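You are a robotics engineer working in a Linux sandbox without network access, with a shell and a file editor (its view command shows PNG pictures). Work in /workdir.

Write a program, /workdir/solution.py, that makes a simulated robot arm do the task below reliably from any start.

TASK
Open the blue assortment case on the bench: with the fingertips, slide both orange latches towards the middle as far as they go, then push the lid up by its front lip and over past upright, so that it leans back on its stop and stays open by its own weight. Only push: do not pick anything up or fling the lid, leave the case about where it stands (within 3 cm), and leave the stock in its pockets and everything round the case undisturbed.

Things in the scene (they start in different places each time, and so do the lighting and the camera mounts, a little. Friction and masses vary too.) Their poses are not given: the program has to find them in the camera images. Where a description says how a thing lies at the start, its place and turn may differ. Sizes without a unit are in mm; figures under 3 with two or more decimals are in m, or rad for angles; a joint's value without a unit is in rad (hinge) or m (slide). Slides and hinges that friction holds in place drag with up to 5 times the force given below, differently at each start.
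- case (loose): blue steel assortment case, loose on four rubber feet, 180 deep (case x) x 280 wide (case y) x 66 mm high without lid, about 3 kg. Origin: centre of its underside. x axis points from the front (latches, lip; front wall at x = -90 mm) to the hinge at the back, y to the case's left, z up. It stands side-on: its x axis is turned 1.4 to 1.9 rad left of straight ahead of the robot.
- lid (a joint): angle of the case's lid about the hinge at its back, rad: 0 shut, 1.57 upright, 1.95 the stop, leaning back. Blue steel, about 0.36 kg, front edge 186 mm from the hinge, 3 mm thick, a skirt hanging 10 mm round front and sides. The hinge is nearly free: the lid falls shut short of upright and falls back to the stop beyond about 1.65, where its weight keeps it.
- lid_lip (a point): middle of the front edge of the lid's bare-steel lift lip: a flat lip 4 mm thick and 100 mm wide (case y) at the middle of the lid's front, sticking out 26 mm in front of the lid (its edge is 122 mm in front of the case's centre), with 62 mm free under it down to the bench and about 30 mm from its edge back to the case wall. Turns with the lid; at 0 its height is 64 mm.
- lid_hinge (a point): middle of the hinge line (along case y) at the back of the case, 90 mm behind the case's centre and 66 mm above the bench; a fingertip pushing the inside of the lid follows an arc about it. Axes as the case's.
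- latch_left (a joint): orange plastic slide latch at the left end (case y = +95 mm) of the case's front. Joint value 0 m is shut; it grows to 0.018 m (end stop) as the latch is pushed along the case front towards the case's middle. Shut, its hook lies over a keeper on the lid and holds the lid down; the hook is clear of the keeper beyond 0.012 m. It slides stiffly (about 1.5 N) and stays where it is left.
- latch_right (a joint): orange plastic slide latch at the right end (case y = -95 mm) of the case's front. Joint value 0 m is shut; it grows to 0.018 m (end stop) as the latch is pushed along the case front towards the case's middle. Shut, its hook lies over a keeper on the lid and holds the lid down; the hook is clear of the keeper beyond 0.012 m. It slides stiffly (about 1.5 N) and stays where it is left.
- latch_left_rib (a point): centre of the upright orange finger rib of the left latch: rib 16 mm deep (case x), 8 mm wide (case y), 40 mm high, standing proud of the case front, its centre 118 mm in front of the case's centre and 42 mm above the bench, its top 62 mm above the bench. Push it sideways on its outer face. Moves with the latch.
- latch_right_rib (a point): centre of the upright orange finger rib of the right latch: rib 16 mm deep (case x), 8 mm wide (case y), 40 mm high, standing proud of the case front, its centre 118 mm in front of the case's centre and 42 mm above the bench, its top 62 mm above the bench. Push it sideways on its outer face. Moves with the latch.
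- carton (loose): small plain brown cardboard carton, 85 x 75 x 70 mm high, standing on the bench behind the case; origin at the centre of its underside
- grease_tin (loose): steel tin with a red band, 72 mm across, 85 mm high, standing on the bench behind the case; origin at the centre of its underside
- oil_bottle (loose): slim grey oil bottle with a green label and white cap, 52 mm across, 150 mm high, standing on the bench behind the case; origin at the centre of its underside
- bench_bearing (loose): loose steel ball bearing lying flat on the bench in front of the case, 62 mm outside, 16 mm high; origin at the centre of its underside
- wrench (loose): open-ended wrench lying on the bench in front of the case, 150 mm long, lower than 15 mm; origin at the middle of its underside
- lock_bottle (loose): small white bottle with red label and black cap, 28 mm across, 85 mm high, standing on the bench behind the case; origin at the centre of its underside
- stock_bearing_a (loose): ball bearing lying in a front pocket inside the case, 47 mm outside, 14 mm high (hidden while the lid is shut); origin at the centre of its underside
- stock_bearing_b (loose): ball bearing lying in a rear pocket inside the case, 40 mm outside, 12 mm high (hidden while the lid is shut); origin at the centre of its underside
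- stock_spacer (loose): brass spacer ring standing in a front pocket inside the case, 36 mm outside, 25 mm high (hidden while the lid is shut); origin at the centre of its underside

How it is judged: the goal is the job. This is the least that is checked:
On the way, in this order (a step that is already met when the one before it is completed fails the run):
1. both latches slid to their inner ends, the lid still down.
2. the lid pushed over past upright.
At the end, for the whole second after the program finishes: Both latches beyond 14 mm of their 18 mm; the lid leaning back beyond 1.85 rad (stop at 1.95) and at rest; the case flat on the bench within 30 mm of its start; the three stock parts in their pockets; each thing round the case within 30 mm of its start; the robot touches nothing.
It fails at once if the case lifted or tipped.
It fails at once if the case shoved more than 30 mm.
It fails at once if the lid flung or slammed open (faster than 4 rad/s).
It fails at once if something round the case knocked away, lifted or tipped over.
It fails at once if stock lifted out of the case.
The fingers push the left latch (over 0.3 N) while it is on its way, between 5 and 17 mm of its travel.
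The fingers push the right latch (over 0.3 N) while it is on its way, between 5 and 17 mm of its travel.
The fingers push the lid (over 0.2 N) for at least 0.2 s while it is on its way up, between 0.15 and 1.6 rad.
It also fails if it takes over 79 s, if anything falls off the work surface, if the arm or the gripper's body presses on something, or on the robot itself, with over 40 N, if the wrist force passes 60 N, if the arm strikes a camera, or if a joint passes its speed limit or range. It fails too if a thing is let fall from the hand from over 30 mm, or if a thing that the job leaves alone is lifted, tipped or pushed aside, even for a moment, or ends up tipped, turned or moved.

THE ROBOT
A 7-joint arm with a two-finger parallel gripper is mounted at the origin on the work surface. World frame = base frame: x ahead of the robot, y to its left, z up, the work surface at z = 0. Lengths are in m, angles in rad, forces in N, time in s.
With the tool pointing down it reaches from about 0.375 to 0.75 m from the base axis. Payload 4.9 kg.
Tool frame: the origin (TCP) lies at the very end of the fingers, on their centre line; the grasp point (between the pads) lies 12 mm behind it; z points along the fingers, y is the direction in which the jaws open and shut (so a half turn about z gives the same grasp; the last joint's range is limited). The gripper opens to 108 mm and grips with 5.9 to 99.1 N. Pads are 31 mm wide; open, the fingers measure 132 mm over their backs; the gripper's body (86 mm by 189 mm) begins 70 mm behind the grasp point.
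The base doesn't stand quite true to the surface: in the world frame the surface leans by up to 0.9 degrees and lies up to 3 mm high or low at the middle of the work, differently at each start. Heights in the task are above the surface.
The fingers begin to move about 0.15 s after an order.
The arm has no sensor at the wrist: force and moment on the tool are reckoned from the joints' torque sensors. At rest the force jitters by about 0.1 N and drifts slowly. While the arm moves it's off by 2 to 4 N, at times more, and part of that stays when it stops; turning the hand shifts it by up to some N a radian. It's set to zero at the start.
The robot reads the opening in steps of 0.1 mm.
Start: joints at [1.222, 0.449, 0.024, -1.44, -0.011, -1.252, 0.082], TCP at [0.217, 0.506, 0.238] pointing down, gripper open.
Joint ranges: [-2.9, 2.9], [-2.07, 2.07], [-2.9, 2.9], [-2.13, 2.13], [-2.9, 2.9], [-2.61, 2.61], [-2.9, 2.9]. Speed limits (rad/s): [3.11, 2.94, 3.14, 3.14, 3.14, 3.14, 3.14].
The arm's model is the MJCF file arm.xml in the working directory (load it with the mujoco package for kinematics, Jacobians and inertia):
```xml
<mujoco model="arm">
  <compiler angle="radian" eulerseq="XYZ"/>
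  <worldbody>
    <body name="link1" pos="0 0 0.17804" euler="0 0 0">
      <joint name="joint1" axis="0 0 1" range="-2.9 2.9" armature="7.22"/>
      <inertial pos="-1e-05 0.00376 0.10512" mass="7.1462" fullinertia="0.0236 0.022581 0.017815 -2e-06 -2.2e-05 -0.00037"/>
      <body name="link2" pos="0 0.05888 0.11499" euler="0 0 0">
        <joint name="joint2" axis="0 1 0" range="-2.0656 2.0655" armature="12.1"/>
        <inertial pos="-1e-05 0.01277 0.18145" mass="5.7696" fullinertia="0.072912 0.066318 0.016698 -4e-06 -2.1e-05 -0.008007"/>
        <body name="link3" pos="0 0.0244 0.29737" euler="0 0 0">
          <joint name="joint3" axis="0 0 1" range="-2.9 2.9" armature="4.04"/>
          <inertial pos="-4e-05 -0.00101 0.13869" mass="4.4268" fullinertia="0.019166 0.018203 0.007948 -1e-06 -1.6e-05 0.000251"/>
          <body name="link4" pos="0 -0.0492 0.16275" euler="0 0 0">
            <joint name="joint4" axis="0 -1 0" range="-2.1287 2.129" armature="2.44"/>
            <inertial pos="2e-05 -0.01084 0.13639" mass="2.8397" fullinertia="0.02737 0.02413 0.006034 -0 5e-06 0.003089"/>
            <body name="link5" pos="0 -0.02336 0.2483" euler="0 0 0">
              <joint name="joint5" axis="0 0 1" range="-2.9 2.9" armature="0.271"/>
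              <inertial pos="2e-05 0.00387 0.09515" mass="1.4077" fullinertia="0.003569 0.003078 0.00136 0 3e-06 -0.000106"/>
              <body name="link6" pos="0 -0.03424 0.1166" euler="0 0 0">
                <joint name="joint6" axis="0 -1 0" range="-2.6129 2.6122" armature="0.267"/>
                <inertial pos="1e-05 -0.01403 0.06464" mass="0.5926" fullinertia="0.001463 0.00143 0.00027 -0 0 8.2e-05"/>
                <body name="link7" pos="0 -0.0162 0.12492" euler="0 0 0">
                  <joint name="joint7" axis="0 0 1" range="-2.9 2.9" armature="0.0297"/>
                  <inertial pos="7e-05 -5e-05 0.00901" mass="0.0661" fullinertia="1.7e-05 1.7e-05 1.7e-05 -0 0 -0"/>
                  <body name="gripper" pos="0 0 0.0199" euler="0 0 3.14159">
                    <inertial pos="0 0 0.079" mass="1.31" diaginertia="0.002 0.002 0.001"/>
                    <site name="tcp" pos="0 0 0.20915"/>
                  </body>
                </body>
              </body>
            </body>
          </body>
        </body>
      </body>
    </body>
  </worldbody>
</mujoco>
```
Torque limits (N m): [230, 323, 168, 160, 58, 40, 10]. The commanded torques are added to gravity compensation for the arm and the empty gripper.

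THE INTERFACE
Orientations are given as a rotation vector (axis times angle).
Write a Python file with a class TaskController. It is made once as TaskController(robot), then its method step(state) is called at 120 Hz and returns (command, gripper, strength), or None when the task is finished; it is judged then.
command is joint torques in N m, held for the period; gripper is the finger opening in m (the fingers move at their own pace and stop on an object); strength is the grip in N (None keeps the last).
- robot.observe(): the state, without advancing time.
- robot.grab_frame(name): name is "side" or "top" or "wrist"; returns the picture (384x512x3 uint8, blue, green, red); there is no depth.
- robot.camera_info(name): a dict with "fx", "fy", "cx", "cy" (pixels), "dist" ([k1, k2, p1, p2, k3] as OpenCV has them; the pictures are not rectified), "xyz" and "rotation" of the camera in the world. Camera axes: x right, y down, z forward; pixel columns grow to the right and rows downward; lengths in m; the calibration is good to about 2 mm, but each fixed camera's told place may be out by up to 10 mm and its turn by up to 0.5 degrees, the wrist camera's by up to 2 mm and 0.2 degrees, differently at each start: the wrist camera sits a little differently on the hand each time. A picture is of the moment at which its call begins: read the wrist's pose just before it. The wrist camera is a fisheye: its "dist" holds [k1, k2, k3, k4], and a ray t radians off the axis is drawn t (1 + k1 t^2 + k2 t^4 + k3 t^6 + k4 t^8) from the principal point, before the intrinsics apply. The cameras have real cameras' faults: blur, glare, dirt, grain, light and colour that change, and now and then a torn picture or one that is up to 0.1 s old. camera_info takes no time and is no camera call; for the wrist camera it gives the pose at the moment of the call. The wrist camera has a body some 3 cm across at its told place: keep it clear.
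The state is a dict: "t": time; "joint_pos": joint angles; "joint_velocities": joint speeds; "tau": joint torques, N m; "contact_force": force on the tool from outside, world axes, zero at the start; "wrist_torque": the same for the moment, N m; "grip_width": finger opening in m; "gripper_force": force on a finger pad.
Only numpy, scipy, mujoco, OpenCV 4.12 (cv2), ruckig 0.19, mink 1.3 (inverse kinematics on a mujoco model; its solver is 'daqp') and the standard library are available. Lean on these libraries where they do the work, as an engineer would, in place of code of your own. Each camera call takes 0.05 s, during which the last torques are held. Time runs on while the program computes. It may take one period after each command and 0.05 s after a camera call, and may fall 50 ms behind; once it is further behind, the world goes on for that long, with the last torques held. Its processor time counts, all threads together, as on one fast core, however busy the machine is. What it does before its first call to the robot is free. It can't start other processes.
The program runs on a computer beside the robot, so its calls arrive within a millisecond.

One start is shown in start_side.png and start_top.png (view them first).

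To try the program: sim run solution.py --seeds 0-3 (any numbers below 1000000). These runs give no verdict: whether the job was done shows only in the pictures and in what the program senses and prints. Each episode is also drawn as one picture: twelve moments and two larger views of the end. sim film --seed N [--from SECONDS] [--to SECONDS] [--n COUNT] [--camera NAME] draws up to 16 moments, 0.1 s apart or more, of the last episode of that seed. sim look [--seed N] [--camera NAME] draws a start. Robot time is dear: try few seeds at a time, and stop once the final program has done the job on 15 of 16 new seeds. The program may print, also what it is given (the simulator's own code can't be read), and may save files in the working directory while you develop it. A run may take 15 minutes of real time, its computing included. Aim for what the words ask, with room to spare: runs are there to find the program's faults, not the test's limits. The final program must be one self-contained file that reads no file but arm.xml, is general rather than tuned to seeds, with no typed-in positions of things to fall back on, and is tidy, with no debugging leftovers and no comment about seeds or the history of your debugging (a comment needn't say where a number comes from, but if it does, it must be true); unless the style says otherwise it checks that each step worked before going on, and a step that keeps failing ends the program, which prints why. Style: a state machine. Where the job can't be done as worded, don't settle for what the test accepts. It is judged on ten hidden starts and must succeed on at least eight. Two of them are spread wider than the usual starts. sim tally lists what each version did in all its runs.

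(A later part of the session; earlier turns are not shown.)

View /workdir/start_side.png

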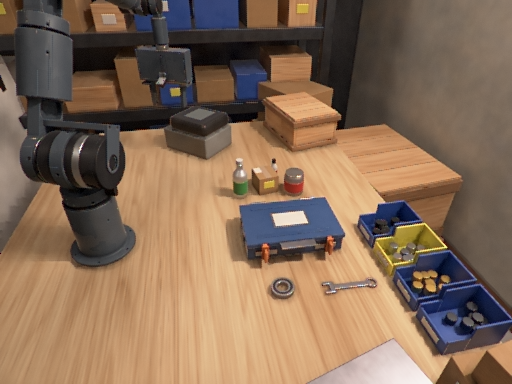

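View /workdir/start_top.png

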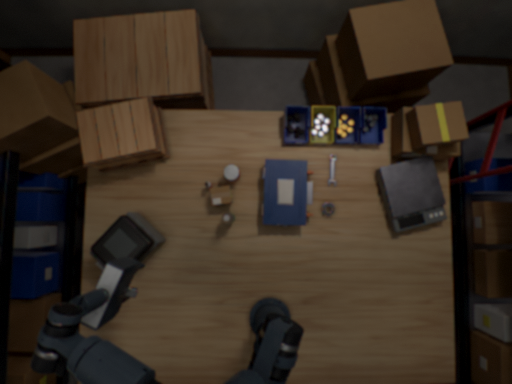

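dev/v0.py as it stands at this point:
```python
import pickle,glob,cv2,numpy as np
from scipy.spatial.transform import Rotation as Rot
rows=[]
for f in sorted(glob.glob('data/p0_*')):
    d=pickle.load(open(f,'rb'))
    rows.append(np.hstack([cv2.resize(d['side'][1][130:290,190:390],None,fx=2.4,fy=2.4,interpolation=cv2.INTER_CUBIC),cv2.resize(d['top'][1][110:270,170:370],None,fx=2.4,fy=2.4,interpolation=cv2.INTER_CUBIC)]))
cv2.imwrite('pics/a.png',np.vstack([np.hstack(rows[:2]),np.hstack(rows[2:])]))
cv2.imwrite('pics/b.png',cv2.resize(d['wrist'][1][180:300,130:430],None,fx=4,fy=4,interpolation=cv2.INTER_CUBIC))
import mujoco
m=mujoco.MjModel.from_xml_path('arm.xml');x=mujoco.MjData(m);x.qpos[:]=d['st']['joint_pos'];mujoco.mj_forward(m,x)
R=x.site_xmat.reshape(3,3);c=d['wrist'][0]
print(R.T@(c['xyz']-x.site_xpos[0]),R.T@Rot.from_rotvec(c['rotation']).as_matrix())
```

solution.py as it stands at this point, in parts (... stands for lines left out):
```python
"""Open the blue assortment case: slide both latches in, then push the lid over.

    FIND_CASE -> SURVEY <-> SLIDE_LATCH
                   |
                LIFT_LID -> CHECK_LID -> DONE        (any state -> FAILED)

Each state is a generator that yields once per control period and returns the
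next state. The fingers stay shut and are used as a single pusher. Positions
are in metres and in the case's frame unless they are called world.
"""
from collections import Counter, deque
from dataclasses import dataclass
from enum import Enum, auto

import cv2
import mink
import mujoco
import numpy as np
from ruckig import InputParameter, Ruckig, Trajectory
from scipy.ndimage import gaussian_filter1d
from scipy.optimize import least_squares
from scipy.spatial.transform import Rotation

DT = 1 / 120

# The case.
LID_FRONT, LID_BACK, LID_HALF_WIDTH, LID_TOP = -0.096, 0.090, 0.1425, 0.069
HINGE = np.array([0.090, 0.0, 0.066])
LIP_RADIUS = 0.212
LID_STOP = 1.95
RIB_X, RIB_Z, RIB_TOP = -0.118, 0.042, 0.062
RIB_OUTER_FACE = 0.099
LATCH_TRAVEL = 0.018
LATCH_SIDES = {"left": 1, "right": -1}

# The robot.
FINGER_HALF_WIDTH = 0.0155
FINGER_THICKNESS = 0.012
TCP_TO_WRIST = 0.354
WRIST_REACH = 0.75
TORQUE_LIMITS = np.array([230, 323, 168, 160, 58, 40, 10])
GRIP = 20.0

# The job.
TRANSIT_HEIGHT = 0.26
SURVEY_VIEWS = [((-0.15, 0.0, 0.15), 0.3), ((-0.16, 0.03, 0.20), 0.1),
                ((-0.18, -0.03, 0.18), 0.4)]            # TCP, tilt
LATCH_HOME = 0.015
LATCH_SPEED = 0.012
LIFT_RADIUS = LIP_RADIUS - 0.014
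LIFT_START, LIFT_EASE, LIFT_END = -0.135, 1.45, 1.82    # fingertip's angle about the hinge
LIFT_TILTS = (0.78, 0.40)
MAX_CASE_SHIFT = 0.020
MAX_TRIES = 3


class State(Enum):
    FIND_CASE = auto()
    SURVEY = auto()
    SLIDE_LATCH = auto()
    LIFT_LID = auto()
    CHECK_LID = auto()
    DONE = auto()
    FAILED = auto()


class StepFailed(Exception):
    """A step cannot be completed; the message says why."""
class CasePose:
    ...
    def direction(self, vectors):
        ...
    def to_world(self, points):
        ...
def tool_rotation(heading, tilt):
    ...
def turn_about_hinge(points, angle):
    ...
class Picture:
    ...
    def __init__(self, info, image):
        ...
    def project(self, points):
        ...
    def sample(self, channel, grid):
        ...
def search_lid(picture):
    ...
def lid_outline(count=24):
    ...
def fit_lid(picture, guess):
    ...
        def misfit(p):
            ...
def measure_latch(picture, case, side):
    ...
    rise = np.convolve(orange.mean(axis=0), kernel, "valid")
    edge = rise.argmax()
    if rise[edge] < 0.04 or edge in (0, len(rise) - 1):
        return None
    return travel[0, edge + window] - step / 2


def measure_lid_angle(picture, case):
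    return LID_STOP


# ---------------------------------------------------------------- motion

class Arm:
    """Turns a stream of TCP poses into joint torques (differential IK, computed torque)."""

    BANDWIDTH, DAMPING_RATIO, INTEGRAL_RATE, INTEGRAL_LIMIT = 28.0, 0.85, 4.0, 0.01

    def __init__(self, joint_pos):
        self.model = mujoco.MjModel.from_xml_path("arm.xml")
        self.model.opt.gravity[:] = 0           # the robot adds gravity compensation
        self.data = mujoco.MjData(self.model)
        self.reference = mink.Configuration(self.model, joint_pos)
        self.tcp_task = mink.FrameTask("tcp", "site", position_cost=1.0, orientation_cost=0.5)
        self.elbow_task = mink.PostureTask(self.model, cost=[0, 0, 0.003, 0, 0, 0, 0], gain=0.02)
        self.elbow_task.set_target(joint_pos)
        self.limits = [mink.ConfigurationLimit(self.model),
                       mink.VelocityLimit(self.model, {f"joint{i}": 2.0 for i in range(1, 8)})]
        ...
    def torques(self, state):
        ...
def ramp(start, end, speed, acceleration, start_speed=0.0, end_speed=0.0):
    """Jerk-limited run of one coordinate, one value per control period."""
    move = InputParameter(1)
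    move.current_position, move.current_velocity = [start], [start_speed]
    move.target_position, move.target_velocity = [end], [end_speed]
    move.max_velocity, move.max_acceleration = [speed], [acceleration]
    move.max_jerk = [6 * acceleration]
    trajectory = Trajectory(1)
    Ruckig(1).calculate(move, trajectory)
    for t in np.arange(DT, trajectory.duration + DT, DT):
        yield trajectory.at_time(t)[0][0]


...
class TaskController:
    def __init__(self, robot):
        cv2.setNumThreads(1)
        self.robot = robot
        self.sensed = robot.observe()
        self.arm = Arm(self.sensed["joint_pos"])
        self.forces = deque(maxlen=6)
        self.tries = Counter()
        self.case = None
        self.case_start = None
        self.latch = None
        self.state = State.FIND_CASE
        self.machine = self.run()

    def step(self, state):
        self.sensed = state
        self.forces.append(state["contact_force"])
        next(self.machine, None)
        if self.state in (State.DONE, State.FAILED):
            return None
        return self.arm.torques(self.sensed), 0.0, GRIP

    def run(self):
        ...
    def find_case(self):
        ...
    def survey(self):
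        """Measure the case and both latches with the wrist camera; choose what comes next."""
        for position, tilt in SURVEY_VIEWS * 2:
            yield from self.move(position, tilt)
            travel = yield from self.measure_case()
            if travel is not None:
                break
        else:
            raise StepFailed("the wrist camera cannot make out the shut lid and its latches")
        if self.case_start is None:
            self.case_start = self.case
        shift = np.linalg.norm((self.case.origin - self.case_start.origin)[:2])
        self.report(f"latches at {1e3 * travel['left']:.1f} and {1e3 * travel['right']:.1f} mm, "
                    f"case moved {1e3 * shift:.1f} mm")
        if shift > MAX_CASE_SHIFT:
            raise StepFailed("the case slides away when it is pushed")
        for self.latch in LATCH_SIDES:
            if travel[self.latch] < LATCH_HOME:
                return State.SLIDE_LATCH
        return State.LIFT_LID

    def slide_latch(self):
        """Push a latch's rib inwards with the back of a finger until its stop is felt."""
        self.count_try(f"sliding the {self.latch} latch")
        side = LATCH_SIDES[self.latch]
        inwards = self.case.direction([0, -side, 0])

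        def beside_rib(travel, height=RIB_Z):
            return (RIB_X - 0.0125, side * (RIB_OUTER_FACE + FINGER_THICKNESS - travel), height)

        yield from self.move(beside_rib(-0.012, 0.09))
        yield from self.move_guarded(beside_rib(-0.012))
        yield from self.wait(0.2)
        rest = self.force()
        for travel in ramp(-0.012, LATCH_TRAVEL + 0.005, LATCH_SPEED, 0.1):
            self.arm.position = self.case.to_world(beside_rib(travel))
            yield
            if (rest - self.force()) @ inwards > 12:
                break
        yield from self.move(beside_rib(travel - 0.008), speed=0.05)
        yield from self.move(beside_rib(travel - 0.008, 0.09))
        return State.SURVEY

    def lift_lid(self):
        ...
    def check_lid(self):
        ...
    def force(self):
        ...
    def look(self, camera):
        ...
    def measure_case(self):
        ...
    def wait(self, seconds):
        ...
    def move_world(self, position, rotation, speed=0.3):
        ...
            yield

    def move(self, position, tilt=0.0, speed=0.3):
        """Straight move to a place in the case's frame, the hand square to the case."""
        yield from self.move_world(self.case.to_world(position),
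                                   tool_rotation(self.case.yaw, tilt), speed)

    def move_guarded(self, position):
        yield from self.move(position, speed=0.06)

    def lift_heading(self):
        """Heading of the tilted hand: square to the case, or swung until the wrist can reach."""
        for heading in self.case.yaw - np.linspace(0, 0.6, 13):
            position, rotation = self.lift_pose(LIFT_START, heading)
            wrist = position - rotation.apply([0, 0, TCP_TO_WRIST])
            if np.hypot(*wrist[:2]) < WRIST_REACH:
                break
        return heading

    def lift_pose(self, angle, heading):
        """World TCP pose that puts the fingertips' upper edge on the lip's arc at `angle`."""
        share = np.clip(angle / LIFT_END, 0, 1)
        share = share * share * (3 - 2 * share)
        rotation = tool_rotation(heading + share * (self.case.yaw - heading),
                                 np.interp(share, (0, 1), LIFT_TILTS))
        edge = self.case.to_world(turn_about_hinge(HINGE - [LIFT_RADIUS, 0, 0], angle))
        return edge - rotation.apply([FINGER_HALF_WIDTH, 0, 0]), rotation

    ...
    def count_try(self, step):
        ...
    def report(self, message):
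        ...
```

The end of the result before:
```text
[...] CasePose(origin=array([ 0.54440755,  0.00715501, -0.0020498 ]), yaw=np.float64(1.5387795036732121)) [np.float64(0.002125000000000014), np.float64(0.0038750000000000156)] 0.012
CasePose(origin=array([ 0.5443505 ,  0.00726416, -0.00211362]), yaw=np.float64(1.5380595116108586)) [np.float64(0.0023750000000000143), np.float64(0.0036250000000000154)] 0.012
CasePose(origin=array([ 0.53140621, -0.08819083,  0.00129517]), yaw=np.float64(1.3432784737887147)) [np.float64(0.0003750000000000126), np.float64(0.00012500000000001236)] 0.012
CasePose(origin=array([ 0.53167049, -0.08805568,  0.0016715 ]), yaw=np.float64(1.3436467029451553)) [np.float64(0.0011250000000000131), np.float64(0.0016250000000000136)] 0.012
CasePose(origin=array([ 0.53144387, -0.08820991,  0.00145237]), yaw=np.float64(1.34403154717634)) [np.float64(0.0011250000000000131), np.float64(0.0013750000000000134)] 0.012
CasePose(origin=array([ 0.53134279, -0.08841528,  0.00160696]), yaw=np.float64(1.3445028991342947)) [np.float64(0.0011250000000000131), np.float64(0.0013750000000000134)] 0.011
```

```bash
cd /workdir; cat > dev/go.sh <<'E'
cd /workdir; cat solution.py dev/tail.py > dev/logged.py; sim run dev/logged.py --seeds $1
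E
bash dev/go.sh 0,2; python3 -c "import matplotlib"
```

```text
seed 0: ran (35.06 s, 0.09 s of it while the program computed)
  peaks (forces smoothed over 0.04 s; joint_speed as a share of its limit): {'wrist_N': 12.2, 'joint_speed': 0.31}
  printed:
      5.4 s SURVEY: latches at 1.3 and 0.9 mm, case moved 0.0 mm
     13.7 s SURVEY: latches at 18.1 and 1.1 mm, case moved 0.1 mm
     21.8 s SURVEY: latches at 18.1 and 18.1 mm, case moved 0.1 mm
    tag 435667 CasePose(origin=array([ 0.53138986, -0.08822672,  0.00143441]), yaw=np.float64(1.343908266424186))
seed 2: ran (34.92 s, 0.08 s of it while the program computed)
  peaks (forces smoothed over 0.04 s; joint_speed as a share of its limit): {'wrist_N': 16.21, 'joint_speed': 0.32}
  printed:
      5.1 s SURVEY: latches at 2.1 and 3.8 mm, case moved 0.0 mm
     13.5 s SURVEY: latches at 18.9 and 3.9 mm, case moved 0.1 mm
     21.7 s SURVEY: latches at 18.8 and 18.6 mm, case moved 0.1 mm
    tag 424581 CasePose(origin=array([ 0.54438623,  0.00720444, -0.00198278]), yaw=np.float64(1.5379990740489327))
seed 0 drawn, picture: /workdir/pics/film_8_0.png
seed 2 drawn, picture: /workdir/pics/film_8_2.png
2 run
Traceback (most recent call last):
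  File "<string>", line 1, in <module>
    import matplotlib
ModuleNotFoundError: No module named 'matplotlib'
```

View /workdir/pics/film_8_0.png

```bash
cd /workdir; cat > dev/plot.py <<'E'
import pickle,sys,cv2,numpy as np
rows=[]
for tag in sys.argv[1:]:
    sh,L=pickle.load(open(f'data/r_{tag}.pkl','rb'))
    im=np.full((300,1800,3),255,np.uint8); T=L[-1,0]
    for f in range(-15,16,5): cv2.line(im,(0,150-f*9),(1800,150-f*9),(200,200,200)); cv2.putText(im,str(f),(0,150-f*9),0,.4,(0,0,0))
    for t in range(0,int(T)+1,2): cv2.putText(im,str(t),(int(t/T*1790),295),0,.4,(0,0,0))
    for k,c in [(8,(0,0,255)),(9,(0,160,0)),(10,(255,0,0)),(11,(0,0,0))]:
        cv2.polylines(im,[np.c_[L[:,0]/T*1790,150-L[:,k]*9].astype(np.int32)],False,c)
    rows.append(im)
cv2.imwrite('pics/a.png',np.vstack(rows))
E
python3 dev/plot.py 435667 424581
python3 - <<'E'
import pickle,numpy as np
np.set_printoptions(suppress=True,linewidth=200)
for tag in (435667,424581):
    sh,L=pickle.load(open(f'data/r_{tag}.pkl','rb'))
    m=(L[:,1]==3)&(np.abs(L[:,4]-.042)<1e-5)&(L[:,3]>0)
    A=L[m][::10]
    print(np.c_[A[:,0],111-1e3*np.abs(A[:,3]),111-1e3*np.abs(A[:,6]),A[:,8:13]].round(2))
E
sim film --seed 0 --from 24 --to 35 --n 16 --camera top
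```

View /workdir/pics/a.png

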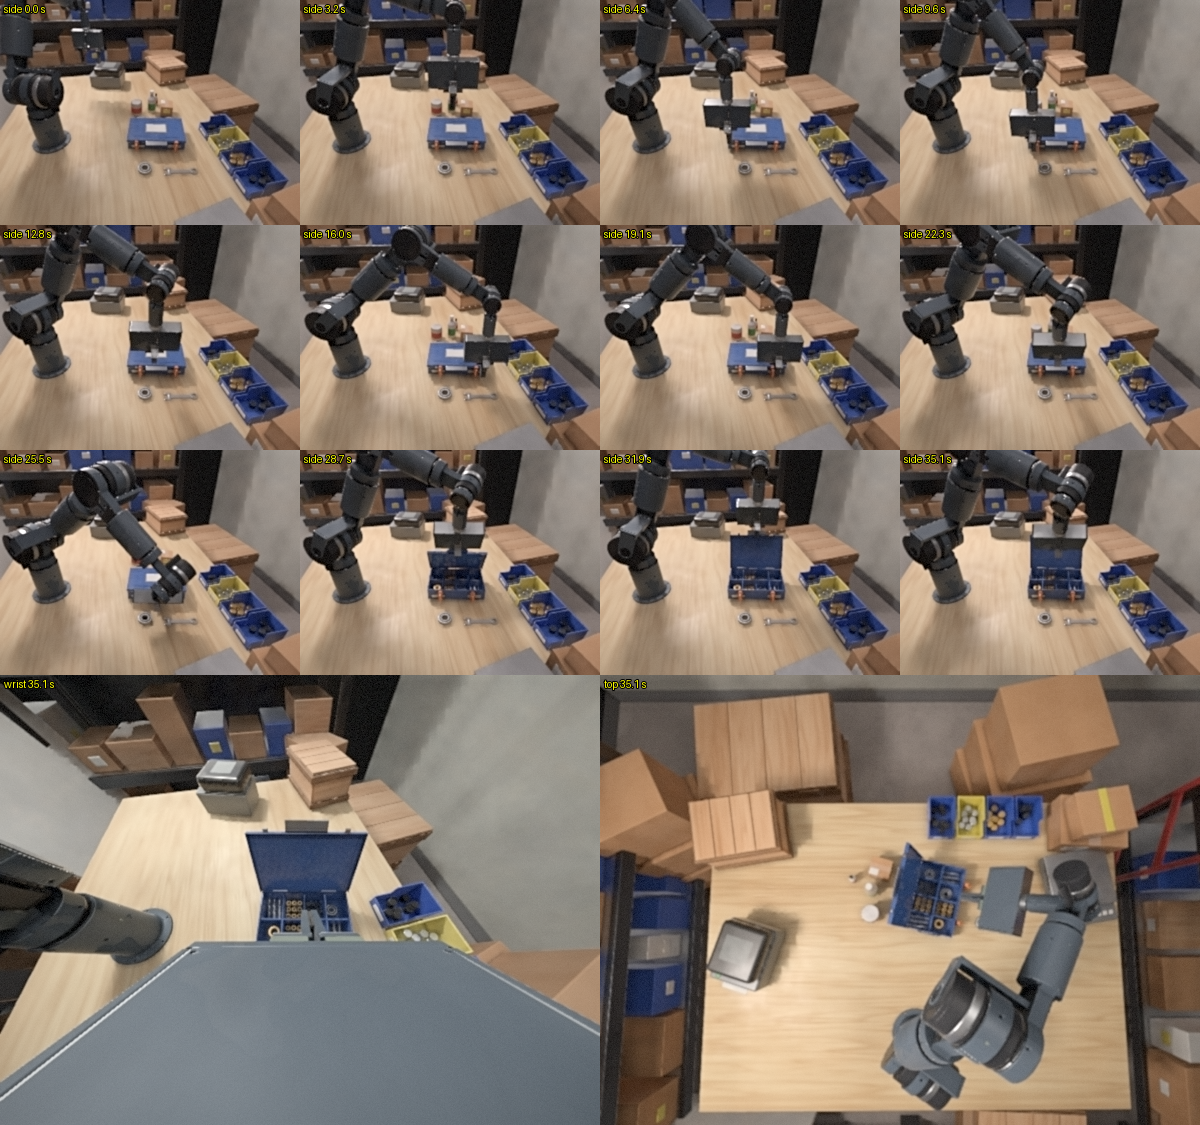

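```text
[[  7.56 -12.   -11.98   0.19   0.48  -1.05   0.     0.  ]
 [  7.64 -12.   -11.99   0.57   0.31  -1.02   0.     0.  ]
 [  7.72 -12.   -12.11   0.31   0.54  -1.18   0.     0.  ]
 [  7.81 -12.   -12.07   0.46   0.09  -1.23   0.     0.  ]
 [  7.89 -11.87 -11.91   0.52   0.07  -0.95   0.     0.  ]
 [  7.98 -11.32 -11.66   0.38   0.64  -1.27   0.     0.  ]
 [  8.06 -10.4  -10.5    0.94   0.04  -1.12   0.     0.  ]
 [  8.14  -9.4   -9.09   1.21   0.56  -0.68   0.     0.  ]
 [  8.22  -8.4   -8.14   0.65   0.89  -0.53   0.     0.  ]
 [  8.31  -7.4   -7.26   0.43   1.37  -0.1    0.     0.  ]
 [  8.39  -6.4   -6.36   0.11   1.61  -0.23   0.     0.  ]
 [  8.48  -5.4   -5.4    0.1    1.25  -0.11   0.     0.  ]
 [  8.56  -4.4   -4.45   0.65   1.57  -0.     0.     0.  ]
 [  8.64  -3.4   -3.47   0.04   1.71  -0.23   0.     0.  ]
 [  8.72  -2.4   -2.47   0.09   1.49  -0.24   0.     0.  ]
 [  8.81  -1.4   -1.47   0.26   1.67  -0.46   0.     0.  ]
 [  8.89  -0.4   -0.48   0.57   1.91  -0.4    0.     0.  ]
 [  8.98   0.6    0.5   -0.18   1.73  -0.32   0.     0.  ]
 [  9.06   1.6    1.5   -0.4    2.59  -0.54   0.     0.  ]
 [  9.14   2.6    1.84  -0.92   4.89   1.55   1.26   0.  ]
 [  9.22   3.6    2.54  -1.45   5.23   1.51   1.28   0.  ]
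 [  9.31   4.6    3.75  -1.25   4.75   1.52   1.27   0.  ]
 [  9.39   5.6    5.03  -0.58   4.84   1.02   1.28   0.  ]
 [  9.48   6.6    6.21  -1.37   4.41   0.99   1.28   0.  ]
 [  9.56   7.6    7.32  -1.25   4.53   0.66   1.27   0.  ]
 [  9.64   8.6    8.33  -1.89   4.55   0.66   1.27   0.  ]
 [  9.72   9.6    9.41  -2.28   4.65   0.23   1.27   0.  ]
 [  9.81  10.6   10.45  -2.5    4.37   0.43   1.26   0.  ]
 [  9.89  11.6   11.46  -2.66   4.55   0.66   1.25   0.  ]
 [  9.98  12.6   12.47  -2.96   4.49   1.06   1.25   0.  ]
 [ 10.06  13.6   13.45  -2.15   4.6    1.29   1.26   0.  ]
 [ 10.14  14.6   14.52  -1.7    4.55   1.03   1.25   0.  ]
 [ 10.22  15.6   15.48  -2.08   4.29   1.     1.26   0.  ]
 [ 10.31  16.6   16.49  -2.22   3.96   0.5    1.25   0.  ]
 [ 10.39  17.6   17.48  -1.93   4.5    0.52   1.26   0.  ]
 [ 10.48  18.6   18.53  -1.6    4.28   0.64   1.26   0.  ]
 [ 10.56  19.6   19.53  -1.45   4.8    0.76   1.25   0.  ]
 [ 10.64  20.6   19.92  -1.91   6.63   1.89   2.46   0.  ]
 [ 10.72  21.6   20.12  -2.17   9.03   3.41   3.62   0.  ]
 [ 10.81  22.48  20.3   -2.43  11.41   5.64   4.73   0.  ]
 [ 10.89  22.83  20.4   -2.61  12.98   6.79   5.36   0.  ]
 [ 10.98  22.08  20.24  -2.59  10.55   5.19   4.45   0.  ]
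 [ 11.06  19.44  19.84  -1.02   5.4    0.42   1.84   0.  ]
 [ 11.14  16.41  19.32  -1.     2.43   0.18   0.     0.  ]
 [ 11.22  14.95  18.    -0.65   2.41  -0.63   0.     0.  ]
 [ 11.31  14.84  17.32  -0.74   2.75  -1.16   0.     0.  ]]
[[  7.34 -12.   -11.97   0.25   1.86   0.52   0.     0.  ]
 [  7.42 -12.   -12.02   0.4    1.31   0.85   0.     0.  ]
 [  7.51 -12.   -12.11   0.47   1.61   0.64   0.     0.  ]
 [  7.59 -12.   -12.08   0.59   1.84   0.89   0.     0.  ]
 [  7.68 -11.87 -11.93   0.26   1.59   0.64   0.     0.  ]
 [  7.76 -11.32 -11.64   0.22   1.94   0.35   0.     0.  ]
 [  7.84 -10.4  -10.49   0.64   1.75  -0.02   0.     0.  ]
 [  7.92  -9.4   -9.12   0.07   1.27  -0.14   0.     0.  ]
 [  8.01  -8.4   -8.16  -0.22   1.03   0.13   0.     0.  ]
 [  8.09  -7.4   -7.28   0.45   1.26   0.69   0.     0.  ]
 [  8.18  -6.4   -6.35  -0.29   1.15   0.36   0.     0.  ]
 [  8.26  -5.4   -5.43   0.18   1.39   0.04   0.     0.  ]
 [  8.34  -4.4   -4.43  -0.01   1.26   0.08   0.     0.  ]
 [  8.43  -3.4   -3.42  -0.29   0.51   0.49   0.     0.  ]
 [  8.51  -2.4   -2.49  -0.26   0.38  -0.08   0.     0.  ]
 [  8.59  -1.4   -1.5   -0.46   0.33  -0.39   0.     0.  ]
 [  8.68  -0.4   -0.48  -0.33   0.32  -0.01   0.     0.  ]
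 [  8.76   0.6    0.5   -0.78   0.63  -0.73   0.     0.  ]
 [  8.84   1.6    1.49  -0.86  -0.09   0.05   0.     0.  ]
 [  8.93   2.6    1.95  -1.12   1.39   0.33   0.83   0.  ]
 [  9.01   3.6    2.82  -0.87   1.51   0.69   0.85   0.  ]
 [  9.09   4.6    4.03  -0.68   1.44   0.63   0.85   0.  ]
 [  9.18   5.6    5.22  -1.21   1.53   0.11   0.84   0.  ]
 [  9.26   6.6    6.31  -1.11   1.53  -0.39   0.84   0.  ]
 [  9.34   7.6    7.37  -1.19   1.66  -0.05   0.84   0.  ]
 [  9.43   8.6    8.4   -1.41   1.98   0.66   0.85   0.  ]
 [  9.51   9.6    9.42  -1.71   2.1    0.89   0.84   0.  ]
 [  9.59  10.6   10.46  -1.6    2.66   1.09   0.85   0.  ]
 [  9.68  11.6   11.5   -0.76   2.4    1.02   0.84   0.  ]
 [  9.76  12.6   12.48  -1.03   2.38   1.13   0.84   0.  ]
 [  9.84  13.6   13.49  -0.85   2.38   0.76   0.84   0.  ]
 [  9.93  14.6   14.5   -1.09   2.51   0.2    0.84   0.  ]
 [ 10.01  15.6   15.49  -1.31   2.2    0.41   0.84   0.  ]
 [ 10.09  16.6   16.52  -1.11   2.08  -0.11   0.84   0.  ]
 [ 10.18  17.6   17.52  -0.9    2.05   0.06   0.85   0.  ]
 [ 10.26  18.6   18.47  -1.4    2.15  -0.13   0.85   0.  ]
 [ 10.34  19.6   18.85  -1.67   4.68   1.26   2.08   0.  ]
 [ 10.42  20.6   19.07  -2.21   6.81   2.66   3.35   0.  ]
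 [ 10.51  21.6   19.31  -2.42   9.54   4.42   4.72   0.  ]
 [ 10.59  22.48  19.54  -3.4   12.32   6.31   6.1    0.  ]
 [ 10.68  22.9   19.72  -3.08  13.86   7.28   7.16   0.  ]
 [ 10.76  22.44  19.66  -2.9   13.26   6.8    6.84   0.  ]
 [ 10.84  20.12  19.21  -2.06   8.08   2.32   4.     0.  ]
 [ 10.92  17.01  18.76  -0.9    1.98  -2.27   1.16   0.  ]
 [ 11.01  15.13  18.54  -2.25  -0.26  -0.8    0.02   0.  ]
 [ 11.09  14.9   18.16  -2.01  -0.63  -0.93   0.     0.  ]]
picture: /workdir/pics/part_0_0.png
```

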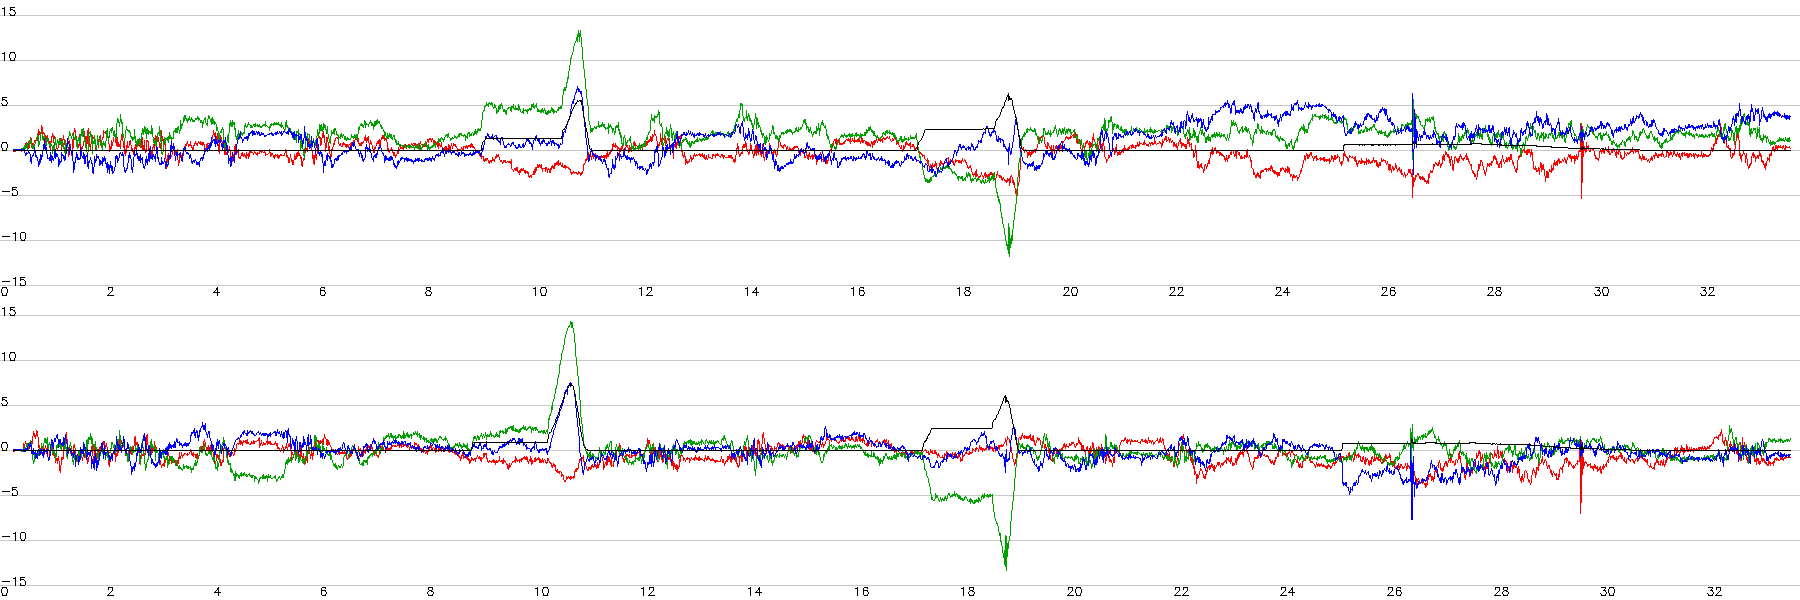

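```bash
cd /workdir; sim film --seed 0 --from 30.6 --to 32.1 --n 16 --camera wrist; python3 - <<'E'
import pickle,numpy as np
np.set_printoptions(suppress=True,linewidth=200)
for tag in (435667,424581):
    sh,L=pickle.load(open(f'data/r_{tag}.pkl','rb'))
    A=L[(L[:,1]==4)&(L[:,0]>24.5)][::20]
    print(np.c_[A[:,0],np.arctan2(A[:,4]-.066,.09-A[:,2]),A[:,8:12]].round(2).T)
E
```

```text
picture: /workdir/pics/part_1_0.png
[[24.51 24.68 24.84 25.01 25.18 25.34 25.51 25.68 25.84 26.01 26.18 26.34 26.51 26.68 26.84 27.01 27.18 27.34 27.51 27.68 27.84 28.01 28.18 28.34 28.51 28.68 28.84 29.01 29.18 29.34 29.51 29.68
  29.84 30.01 30.18 30.34 30.51 30.68 30.84 31.01 31.18 31.34 31.51 31.68 31.84 32.01]
 [-0.16 -0.18 -0.18 -0.17 -0.16 -0.13 -0.11 -0.09 -0.06 -0.04 -0.01  0.01  0.03  0.06  0.09  0.14  0.2   0.28  0.36  0.44  0.52  0.61  0.69  0.77  0.85  0.94  1.02  1.1   1.19  1.26  1.32  1.36
   1.39  1.43  1.46  1.49  1.53  1.56  1.6   1.63  1.67  1.7   1.73  1.75  1.75  1.75]
 [-2.2  -0.48 -0.92 -1.18 -0.96 -0.65 -1.17 -1.37 -1.24 -1.25 -1.63 -2.18 -2.72 -2.97 -3.49 -1.87 -0.45 -0.76 -0.77 -1.37 -1.56 -1.8  -1.1  -1.23 -1.43 -0.11  0.04 -1.72 -2.26 -0.99 -1.29 -0.89
  -0.06  0.04  0.1  -0.31 -0.29 -0.4  -0.01 -0.9  -0.29 -0.86 -0.39 -0.69 -0.55 -0.63]
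 [ 2.42  3.06  3.38  3.78  3.18  3.44  2.48  1.9   2.57  1.86  1.87  2.17  2.88  3.61  2.67  2.78  1.32  0.81  1.32  1.65  1.69  2.16  1.88  0.48  0.22  0.55  2.64  1.61  1.86  1.92  1.94  1.75
   1.76  1.73  1.19  0.96  0.78  1.23  1.16  1.34  1.09  1.11  1.74  1.85  1.69  1.75]
 [ 4.74  4.78  5.17  4.48  3.54  1.58  2.96  2.88  3.44  4.55  3.45  1.88  2.52  1.42  1.91  1.88  1.63  0.54  2.49  1.24  2.29  2.08  1.16  2.05  2.13  1.89  1.58  3.65  2.72  3.    2.04  1.2
   1.69  2.26  2.93  2.32  2.11  2.85  3.73  2.77  2.67  2.38  1.91  2.12  2.65  2.6 ]
 [ 0.    0.    0.    0.    0.    0.6   0.56  0.57  0.55  0.56  0.57  0.57  0.57  0.65  0.65  0.65  0.59  0.61  0.63  0.63  0.71  0.6   0.56  0.54  0.52  0.52  0.47  0.41  0.35  0.29  0.22  0.19
   0.17  0.14  0.11  0.09  0.07  0.05  0.    0.    0.    0.    0.    0.    0.    0.  ]]
[[24.51 24.68 24.84 25.01 25.18 25.34 25.51 25.68 25.84 26.01 26.18 26.34 26.51 26.68 26.84 27.01 27.18 27.34 27.51 27.68 27.84 28.01 28.18 28.34 28.51 28.68 28.84 29.01 29.18 29.34 29.51 29.68
  29.84 30.01 30.18 30.34 30.51 30.68 30.84 31.01 31.18 31.34 31.51 31.68 31.84 32.01]
 [-0.17 -0.18 -0.18 -0.16 -0.14 -0.11 -0.09 -0.07 -0.04 -0.02  0.01  0.03  0.05  0.08  0.13  0.19  0.27  0.35  0.43  0.51  0.59  0.68  0.76  0.84  0.92  1.01  1.09  1.17  1.25  1.31  1.35  1.39
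   1.42  1.46  1.49  1.52  1.56  1.59  1.63  1.66  1.7   1.73  1.75  1.75  1.75  1.75]
 [-0.97 -1.99 -1.71 -1.48 -0.77 -0.91 -0.76 -1.67 -0.66 -0.64 -2.02 -1.96 -2.39 -3.56 -3.03 -1.53 -0.99 -0.9  -1.6  -1.35 -1.87 -0.93 -1.08 -1.53 -3.17 -3.41 -2.27 -1.64 -2.82 -1.22 -1.76 -1.79
  -1.96 -1.8  -0.57 -0.91 -1.13 -1.01 -1.1  -1.91 -1.59 -0.86 -0.33  0.25  0.07  0.19]
 [-0.91 -0.96 -0.65 -0.94 -1.25 -1.13  0.43  0.06 -0.44 -1.33 -0.82  0.17 -0.03  1.18  2.    0.77 -0.56  0.88 -0.43 -2.53 -0.37 -1.97 -0.93 -0.29 -0.46 -0.95 -0.37  0.03  0.3   0.68  1.2   0.68
   1.1   1.24  0.01  0.07  0.51  0.03 -0.51 -0.06  0.14 -1.12 -1.15 -0.93 -0.86 -0.84]
 [-0.52  0.6   0.11 -0.23 -3.33 -4.34 -2.61 -2.79 -2.9  -1.94 -2.04 -3.59 -2.45 -3.34 -1.3  -3.05 -3.11 -3.29 -1.82 -1.74 -2.93 -2.79 -2.05 -1.81 -1.07  0.7   1.2  -0.14  0.34 -0.42  1.2   0.67
   0.36  0.38 -0.47  0.74 -0.33 -0.28 -0.64 -0.02 -0.38 -0.62 -0.87 -0.54 -1.23 -1.01]
 [ 0.    0.    0.    0.    0.72  0.71  0.72  0.72  0.7   0.73  0.72  0.7   0.82  0.77  0.81  0.74  0.72  0.73  0.74  0.76  0.71  0.69  0.65  0.62  0.62  0.57  0.49  0.4   0.32  0.25  0.21  0.05
   0.15  0.11  0.07  0.06  0.01  0.    0.    0.    0.    0.    0.    0.    0.    0.  ]]
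```

View /workdir/pics/part_1_0.png

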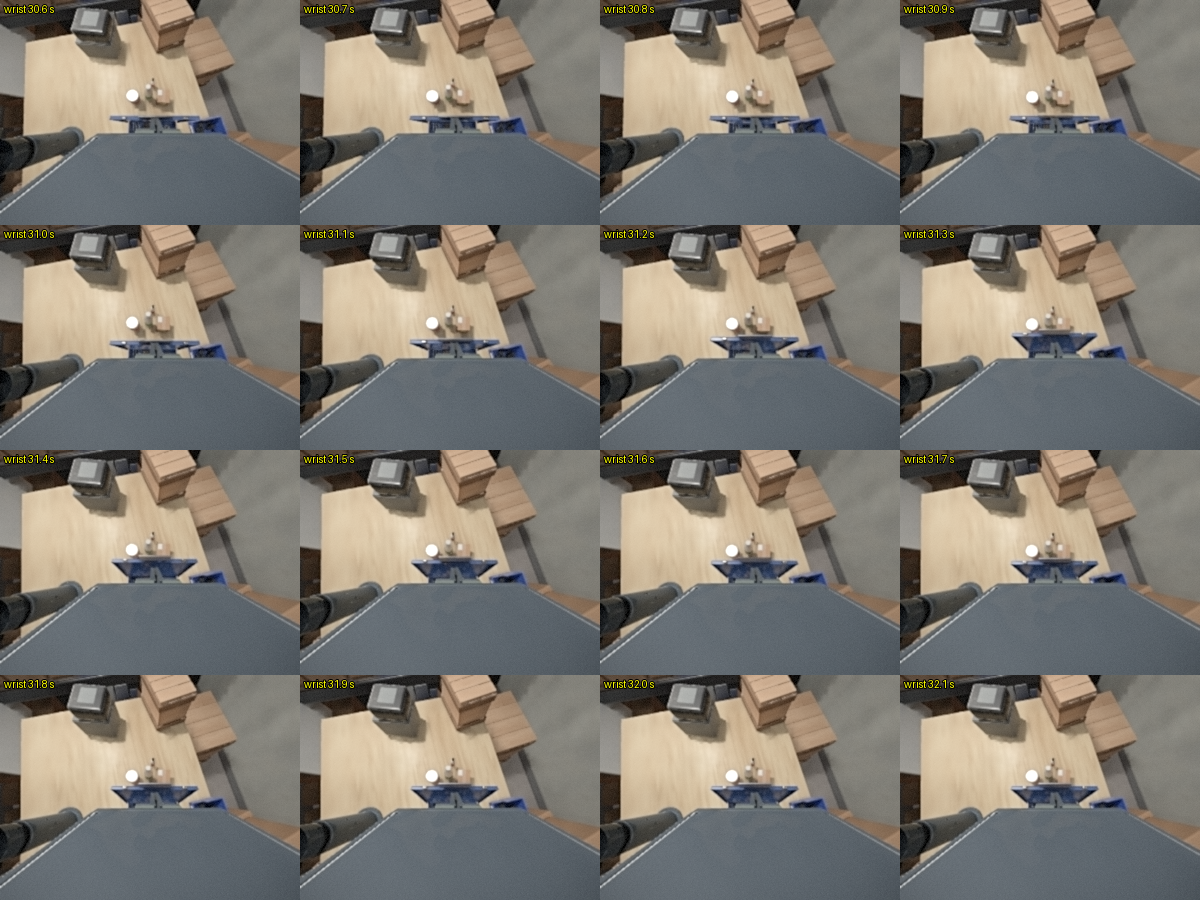

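```bash
cd /workdir; python3 - <<'E'
s=open('solution.py').read()
def rep(a,b):
    global s
    assert s.count(a)==1,a
    s=s.replace(a,b)
def between(a,b,new):
    global s
    i=s.index(a); j=s.index(b,i); s=s[:i]+new+s[j:]
between('    FIND_CASE -> SURVEY','Each state is','''    FIND_CASE -> SURVEY -> LIFT_LID -> CHECK_LID -> DONE
                  |  ^
                  v  |
               SLIDE_LATCH

A push that did not work leads back to SURVEY; a step that keeps failing, to FAILED.
''')
rep('from collections import Counter, deque','from collections import Counter')
rep('LIP_RADIUS = 0.212\nLID_STOP = 1.95\n','LIP_RADIUS, LIP_HALF_WIDTH = 0.212, 0.050\n')
between('LATCH_HOME = ','MAX_CASE_SHIFT','''LID_VIEWS = [((0.0, 0.0, 0.30), 0.3), ((-0.02, 0.04, 0.33), 0.4)]
LATCH_HOME = 0.016          # least measured travel of a latch that is at its stop
LATCH_RUN_UP, LATCH_OVERRUN = 0.012, 0.007
LID_OPEN, LID_SHUT = 1.85, 0.15
LIFT_RADIUS = LIP_RADIUS - 0.014
LIFT_START, LIFT_TEST, LIFT_END = -0.135, 0.08, 1.86    # fingertip's angle about the hinge
LIFT_TILTS = (0.78, 0.40)   # the hand's tilt at the start and at the end of the lift
''')
rep('MAX_TRIES = 3\n','''MAX_TRIES = 3

# Pushing forces, N.
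TOUCH_FORCE = 0.3
BUMP_FORCE = 3.0
LID_JAM_FORCE = 7.0
LATCH_STOP_FORCE = 9.5      # above the stiffest latch's drag
WRIST_FORCE_LIMIT = 25.0    # well above the wrist estimate's error while moving
''')
between('def measure_lid_angle','# ---------------------------------------------------------------- motion','''def measure_lid_angle(picture, case):
    """Angle at which the lid's free edges best match the picture, or None if none does."""
    points, normals = lid_outline()
    front = (normals[:, 0] < 0) & (np.abs(points[:, 1]) > LIP_HALF_WIDTH + 0.01)
    sides = (normals[:, 1] != 0) & (points[:, 0] < 0)
    offsets = np.array([-0.004, -0.002, 0.002, 0.004])
    probes = points[:, None] + offsets[:, None] * normals[:, None]
    angles = np.arange(0, 2.2, 0.02)
    grid = np.array([case.to_world(turn_about_hinge(probes.reshape(-1, 3), a)) for a in angles])
    blue = picture.sample(picture.blue, grid).reshape(len(angles), *probes.shape[:2])
    drop = blue @ -np.sign(offsets) / 2
    score = np.minimum(drop[:, front].mean(axis=1), 2 * drop[:, sides].mean(axis=1))
    return angles[score.argmax()] if score.max() > 0.1 else None


''')
between('def ramp(','    move.max_velocity','''def ramp(start, end, speed, acceleration):
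    """Jerk-limited run of one coordinate from rest to rest, one value per control period."""
    move = InputParameter(1)
    move.current_position, move.target_position = [start], [end]
''')
rep('        self.forces = deque(maxlen=6)\n','')
rep('        self.forces.append(state["contact_force"])\n','')
rep('''        for self.latch in LATCH_SIDES:
            if travel[self.latch] < LATCH_HOME:
                return State.SLIDE_LATCH
''','''        for latch in LATCH_SIDES:
            if travel[latch] < LATCH_HOME:
                self.latch = latch
                return State.SLIDE_LATCH
''')
between('        inwards = self.case','    def look(','''        rotation = tool_rotation(self.case.yaw, 0.0)

        def beside_rib(travel, height=RIB_Z):
            """World TCP place at which the finger's rear edge overlaps the rib by 11 mm."""
            return self.case.to_world((RIB_X + 0.003 - FINGER_HALF_WIDTH,
                                       side * (RIB_OUTER_FACE + FINGER_THICKNESS - travel), height))

        clear = RIB_TOP + 0.03
        yield from self.move_world(beside_rib(-LATCH_RUN_UP, clear), rotation)
        if not (yield from self.feel_way([beside_rib(-LATCH_RUN_UP)])):
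            return State.SURVEY
        outcome = "no stop felt"
        for travel in ramp(-LATCH_RUN_UP, LATCH_TRAVEL + LATCH_OVERRUN, 0.012, 0.1):
            self.arm.position = beside_rib(travel)
            yield
            if self.blocked(LATCH_STOP_FORCE):
                outcome = "stop felt"
                break
        self.report(f"{self.latch} latch pushed, {outcome}")
        yield from self.move_world(beside_rib(travel - LATCH_RUN_UP), rotation, speed=0.05)
        yield from self.move_world(beside_rib(travel - LATCH_RUN_UP, clear), rotation)
        return State.SURVEY

    def lift_lid(self):
        """Reach under the lip and carry it on the fingertips until the lid tips onto its stop."""
        self.count_try("lifting the lid")
        heading = self.lift_heading()
        under, rotation = self.lift_pose(LIFT_START, heading)
        before = under + self.case.direction([-0.030, 0, 0.013])
        above = before + [0, 0, 0.05]
        yield from self.move_world(above, rotation)
        if not (yield from self.feel_way([before, under])):
            return State.SURVEY

        angle, free = yield from self.swing(LIFT_START, LIFT_TEST, heading, speed=0.15)
        carried = self.push_force() > TOUCH_FORCE
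        if free and carried:
            angle, free = yield from self.swing(angle, LIFT_END, heading, speed=0.45)
            if free:
                return State.CHECK_LID

        self.report("the lid is not on the fingertips" if free else "the lid resists")
        yield from self.swing(angle, LIFT_START, heading, speed=0.3)
        for position in (before, above):
            yield from self.move_world(position, rotation, speed=0.08)
        return State.SURVEY

    def check_lid(self):
        """Draw back and see whether the lid stays on its stop by itself."""
        angle = None
        for position, tilt in LID_VIEWS * MAX_TRIES:
            yield from self.move(position, tilt, speed=0.2)
            angle = measure_lid_angle((yield from self.look("wrist")), self.case)
            if angle is not None and angle > LID_OPEN:
                self.report(f"the lid rests open at {angle:.2f} rad")
                return State.DONE
            if angle is not None and angle < LID_SHUT:
                self.report("the lid has fallen shut")
                return State.SURVEY
        raise StepFailed("the wrist camera cannot make out the opened lid" if angle is None
                         else f"the lid stands at {angle:.2f} rad, short of its stop")

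    # Sensing.

    def push_force(self):
        """Force on the shut fingers; the pad reading is about half of it."""
        return 2 * self.sensed["gripper_force"]

    def blocked(self, limit):
        """Whether the fingers push harder than `limit`, or the hand presses on something."""
        return (self.push_force() > limit
                or np.linalg.norm(self.sensed["contact_force"]) > WRIST_FORCE_LIMIT)

''')
between('    def move_guarded','    def lift_heading','''    def feel_way(self, waypoints):
        """Go slowly through world points. On a bump, go back the same way and return False."""
        passed = []
        for position in waypoints:
            passed.append(self.arm.position)
            for _ in self.move_world(position, self.arm.rotation, speed=0.05):
                yield
                if self.blocked(BUMP_FORCE):
                    self.report("the fingers bumped into something")
                    for back in reversed(passed):
                        yield from self.move_world(back, self.arm.rotation, speed=0.05)
                    return False
        return True

    def swing(self, start, end, heading, speed):
        """Follow the lip's arc, stopping if the lid resists going up. Returns (angle, got there)."""
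        for angle in ramp(start, end, speed, 0.25):
            self.arm.position, self.arm.rotation = self.lift_pose(angle, heading)
            yield
            if end > start and self.blocked(LID_JAM_FORCE):
                return angle, False
        return end, True

''')
rep('''        share = share * share * (3 - 2 * share)
''','''        share = share * share * (3 - 2 * share)     # eased, so the hand turns without a jolt
''')
open('solution.py','w').write(s)
E
bash dev/go.sh 3-6
```

```text
seed 3: ran (35.61 s, 0.1 s of it while the program computed)
  peaks (forces smoothed over 0.04 s; joint_speed as a share of its limit): {'wrist_N': 12.18, 'joint_speed': 0.28}
  printed:
      5.1 s SURVEY: latches at -0.2 and 2.9 mm, case moved 0.0 mm
     10.3 s SLIDE_LATCH: left latch pushed, stop felt
     13.2 s SURVEY: latches at 16.6 and 2.6 mm, case moved 0.1 mm
     18.4 s SLIDE_LATCH: right latch pushed, stop felt
     21.4 s SURVEY: latches at 16.8 and 17.8 mm, case moved 0.0 mm
     34.3 s CHECK_LID: the lid rests open at 1.92 rad
    tag 422051 CasePose(origin=array([ 0.53584351,  0.01853349, -0.00168984]), yaw=np.float64(1.4741748407447515))
seed 4: ran (35.87 s, 0.1 s of it while the program computed)
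  peaks (forces smoothed over 0.04 s; joint_speed as a share of its limit): {'wrist_N': 9.15, 'joint_speed': 0.3}
  printed:
      5.3 s SURVEY: latches at 2.4 and 2.4 mm, case moved 0.0 mm
     10.6 s SLIDE_LATCH: left latch pushed, stop felt
     13.6 s SURVEY: latches at 19.0 and 2.4 mm, case moved 0.0 mm
     18.7 s SLIDE_LATCH: right latch pushed, stop felt
     21.6 s SURVEY: latches at 19.0 and 17.5 mm, case moved 0.1 mm
     34.6 s CHECK_LID: the lid rests open at 1.94 rad
    tag 425606 CasePose(origin=array([ 0.58227604, -0.06006094,  0.0006324 ]), yaw=np.float64(1.4268433073741147))
seed 5: ran (35.54 s, 0.1 s of it while the program computed)
  peaks (forces smoothed over 0.04 s; joint_speed as a share of its limit): {'wrist_N': 9.06, 'joint_speed': 0.29}
  printed:
      5.0 s SURVEY: latches at 3.6 and 1.8 mm, case moved 0.0 mm
     10.2 s SLIDE_LATCH: left latch pushed, stop felt
     13.2 s SURVEY: latches at 17.8 and 1.8 mm, case moved 0.1 mm
     18.4 s SLIDE_LATCH: right latch pushed, stop felt
     21.3 s SURVEY: latches at 18.1 and 18.3 mm, case moved 0.1 mm
     34.2 s CHECK_LID: the lid rests open at 1.92 rad
    tag 425267 CasePose(origin=array([ 0.61011149,  0.0805373 , -0.00106184]), yaw=np.float64(1.2914451701216967))
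seed 6: ran (37.13 s, 0.09 s of it while the program computed)
  peaks (forces smoothed over 0.04 s; joint_speed as a share of its limit): {'wrist_N': 9.32, 'joint_speed': 0.32}
  printed:
      5.3 s SURVEY: latches at 5.0 and 0.3 mm, case moved 0.0 mm
     10.8 s SLIDE_LATCH: left latch pushed, stop felt
     13.7 s SURVEY: latches at 19.8 and 0.6 mm, case moved 0.1 mm
     18.9 s SLIDE_LATCH: right latch pushed, stop felt
     21.8 s SURVEY: latches at 19.8 and 17.4 mm, case moved 0.1 mm
     35.8 s CHECK_LID: the lid rests open at 1.92 rad
    tag 463394 CasePose(origin=array([ 0.566475  , -0.0538255 ,  0.00213697]), yaw=np.float64(1.5193446222291662))
seed 3 drawn, picture: /workdir/pics/film_12_3.png
seed 4 drawn, picture: /workdir/pics/film_12_4.png
seed 5 drawn, picture: /workdir/pics/film_12_5.png
seed 6 drawn, picture: /workdir/pics/film_12_6.png
4 run
```

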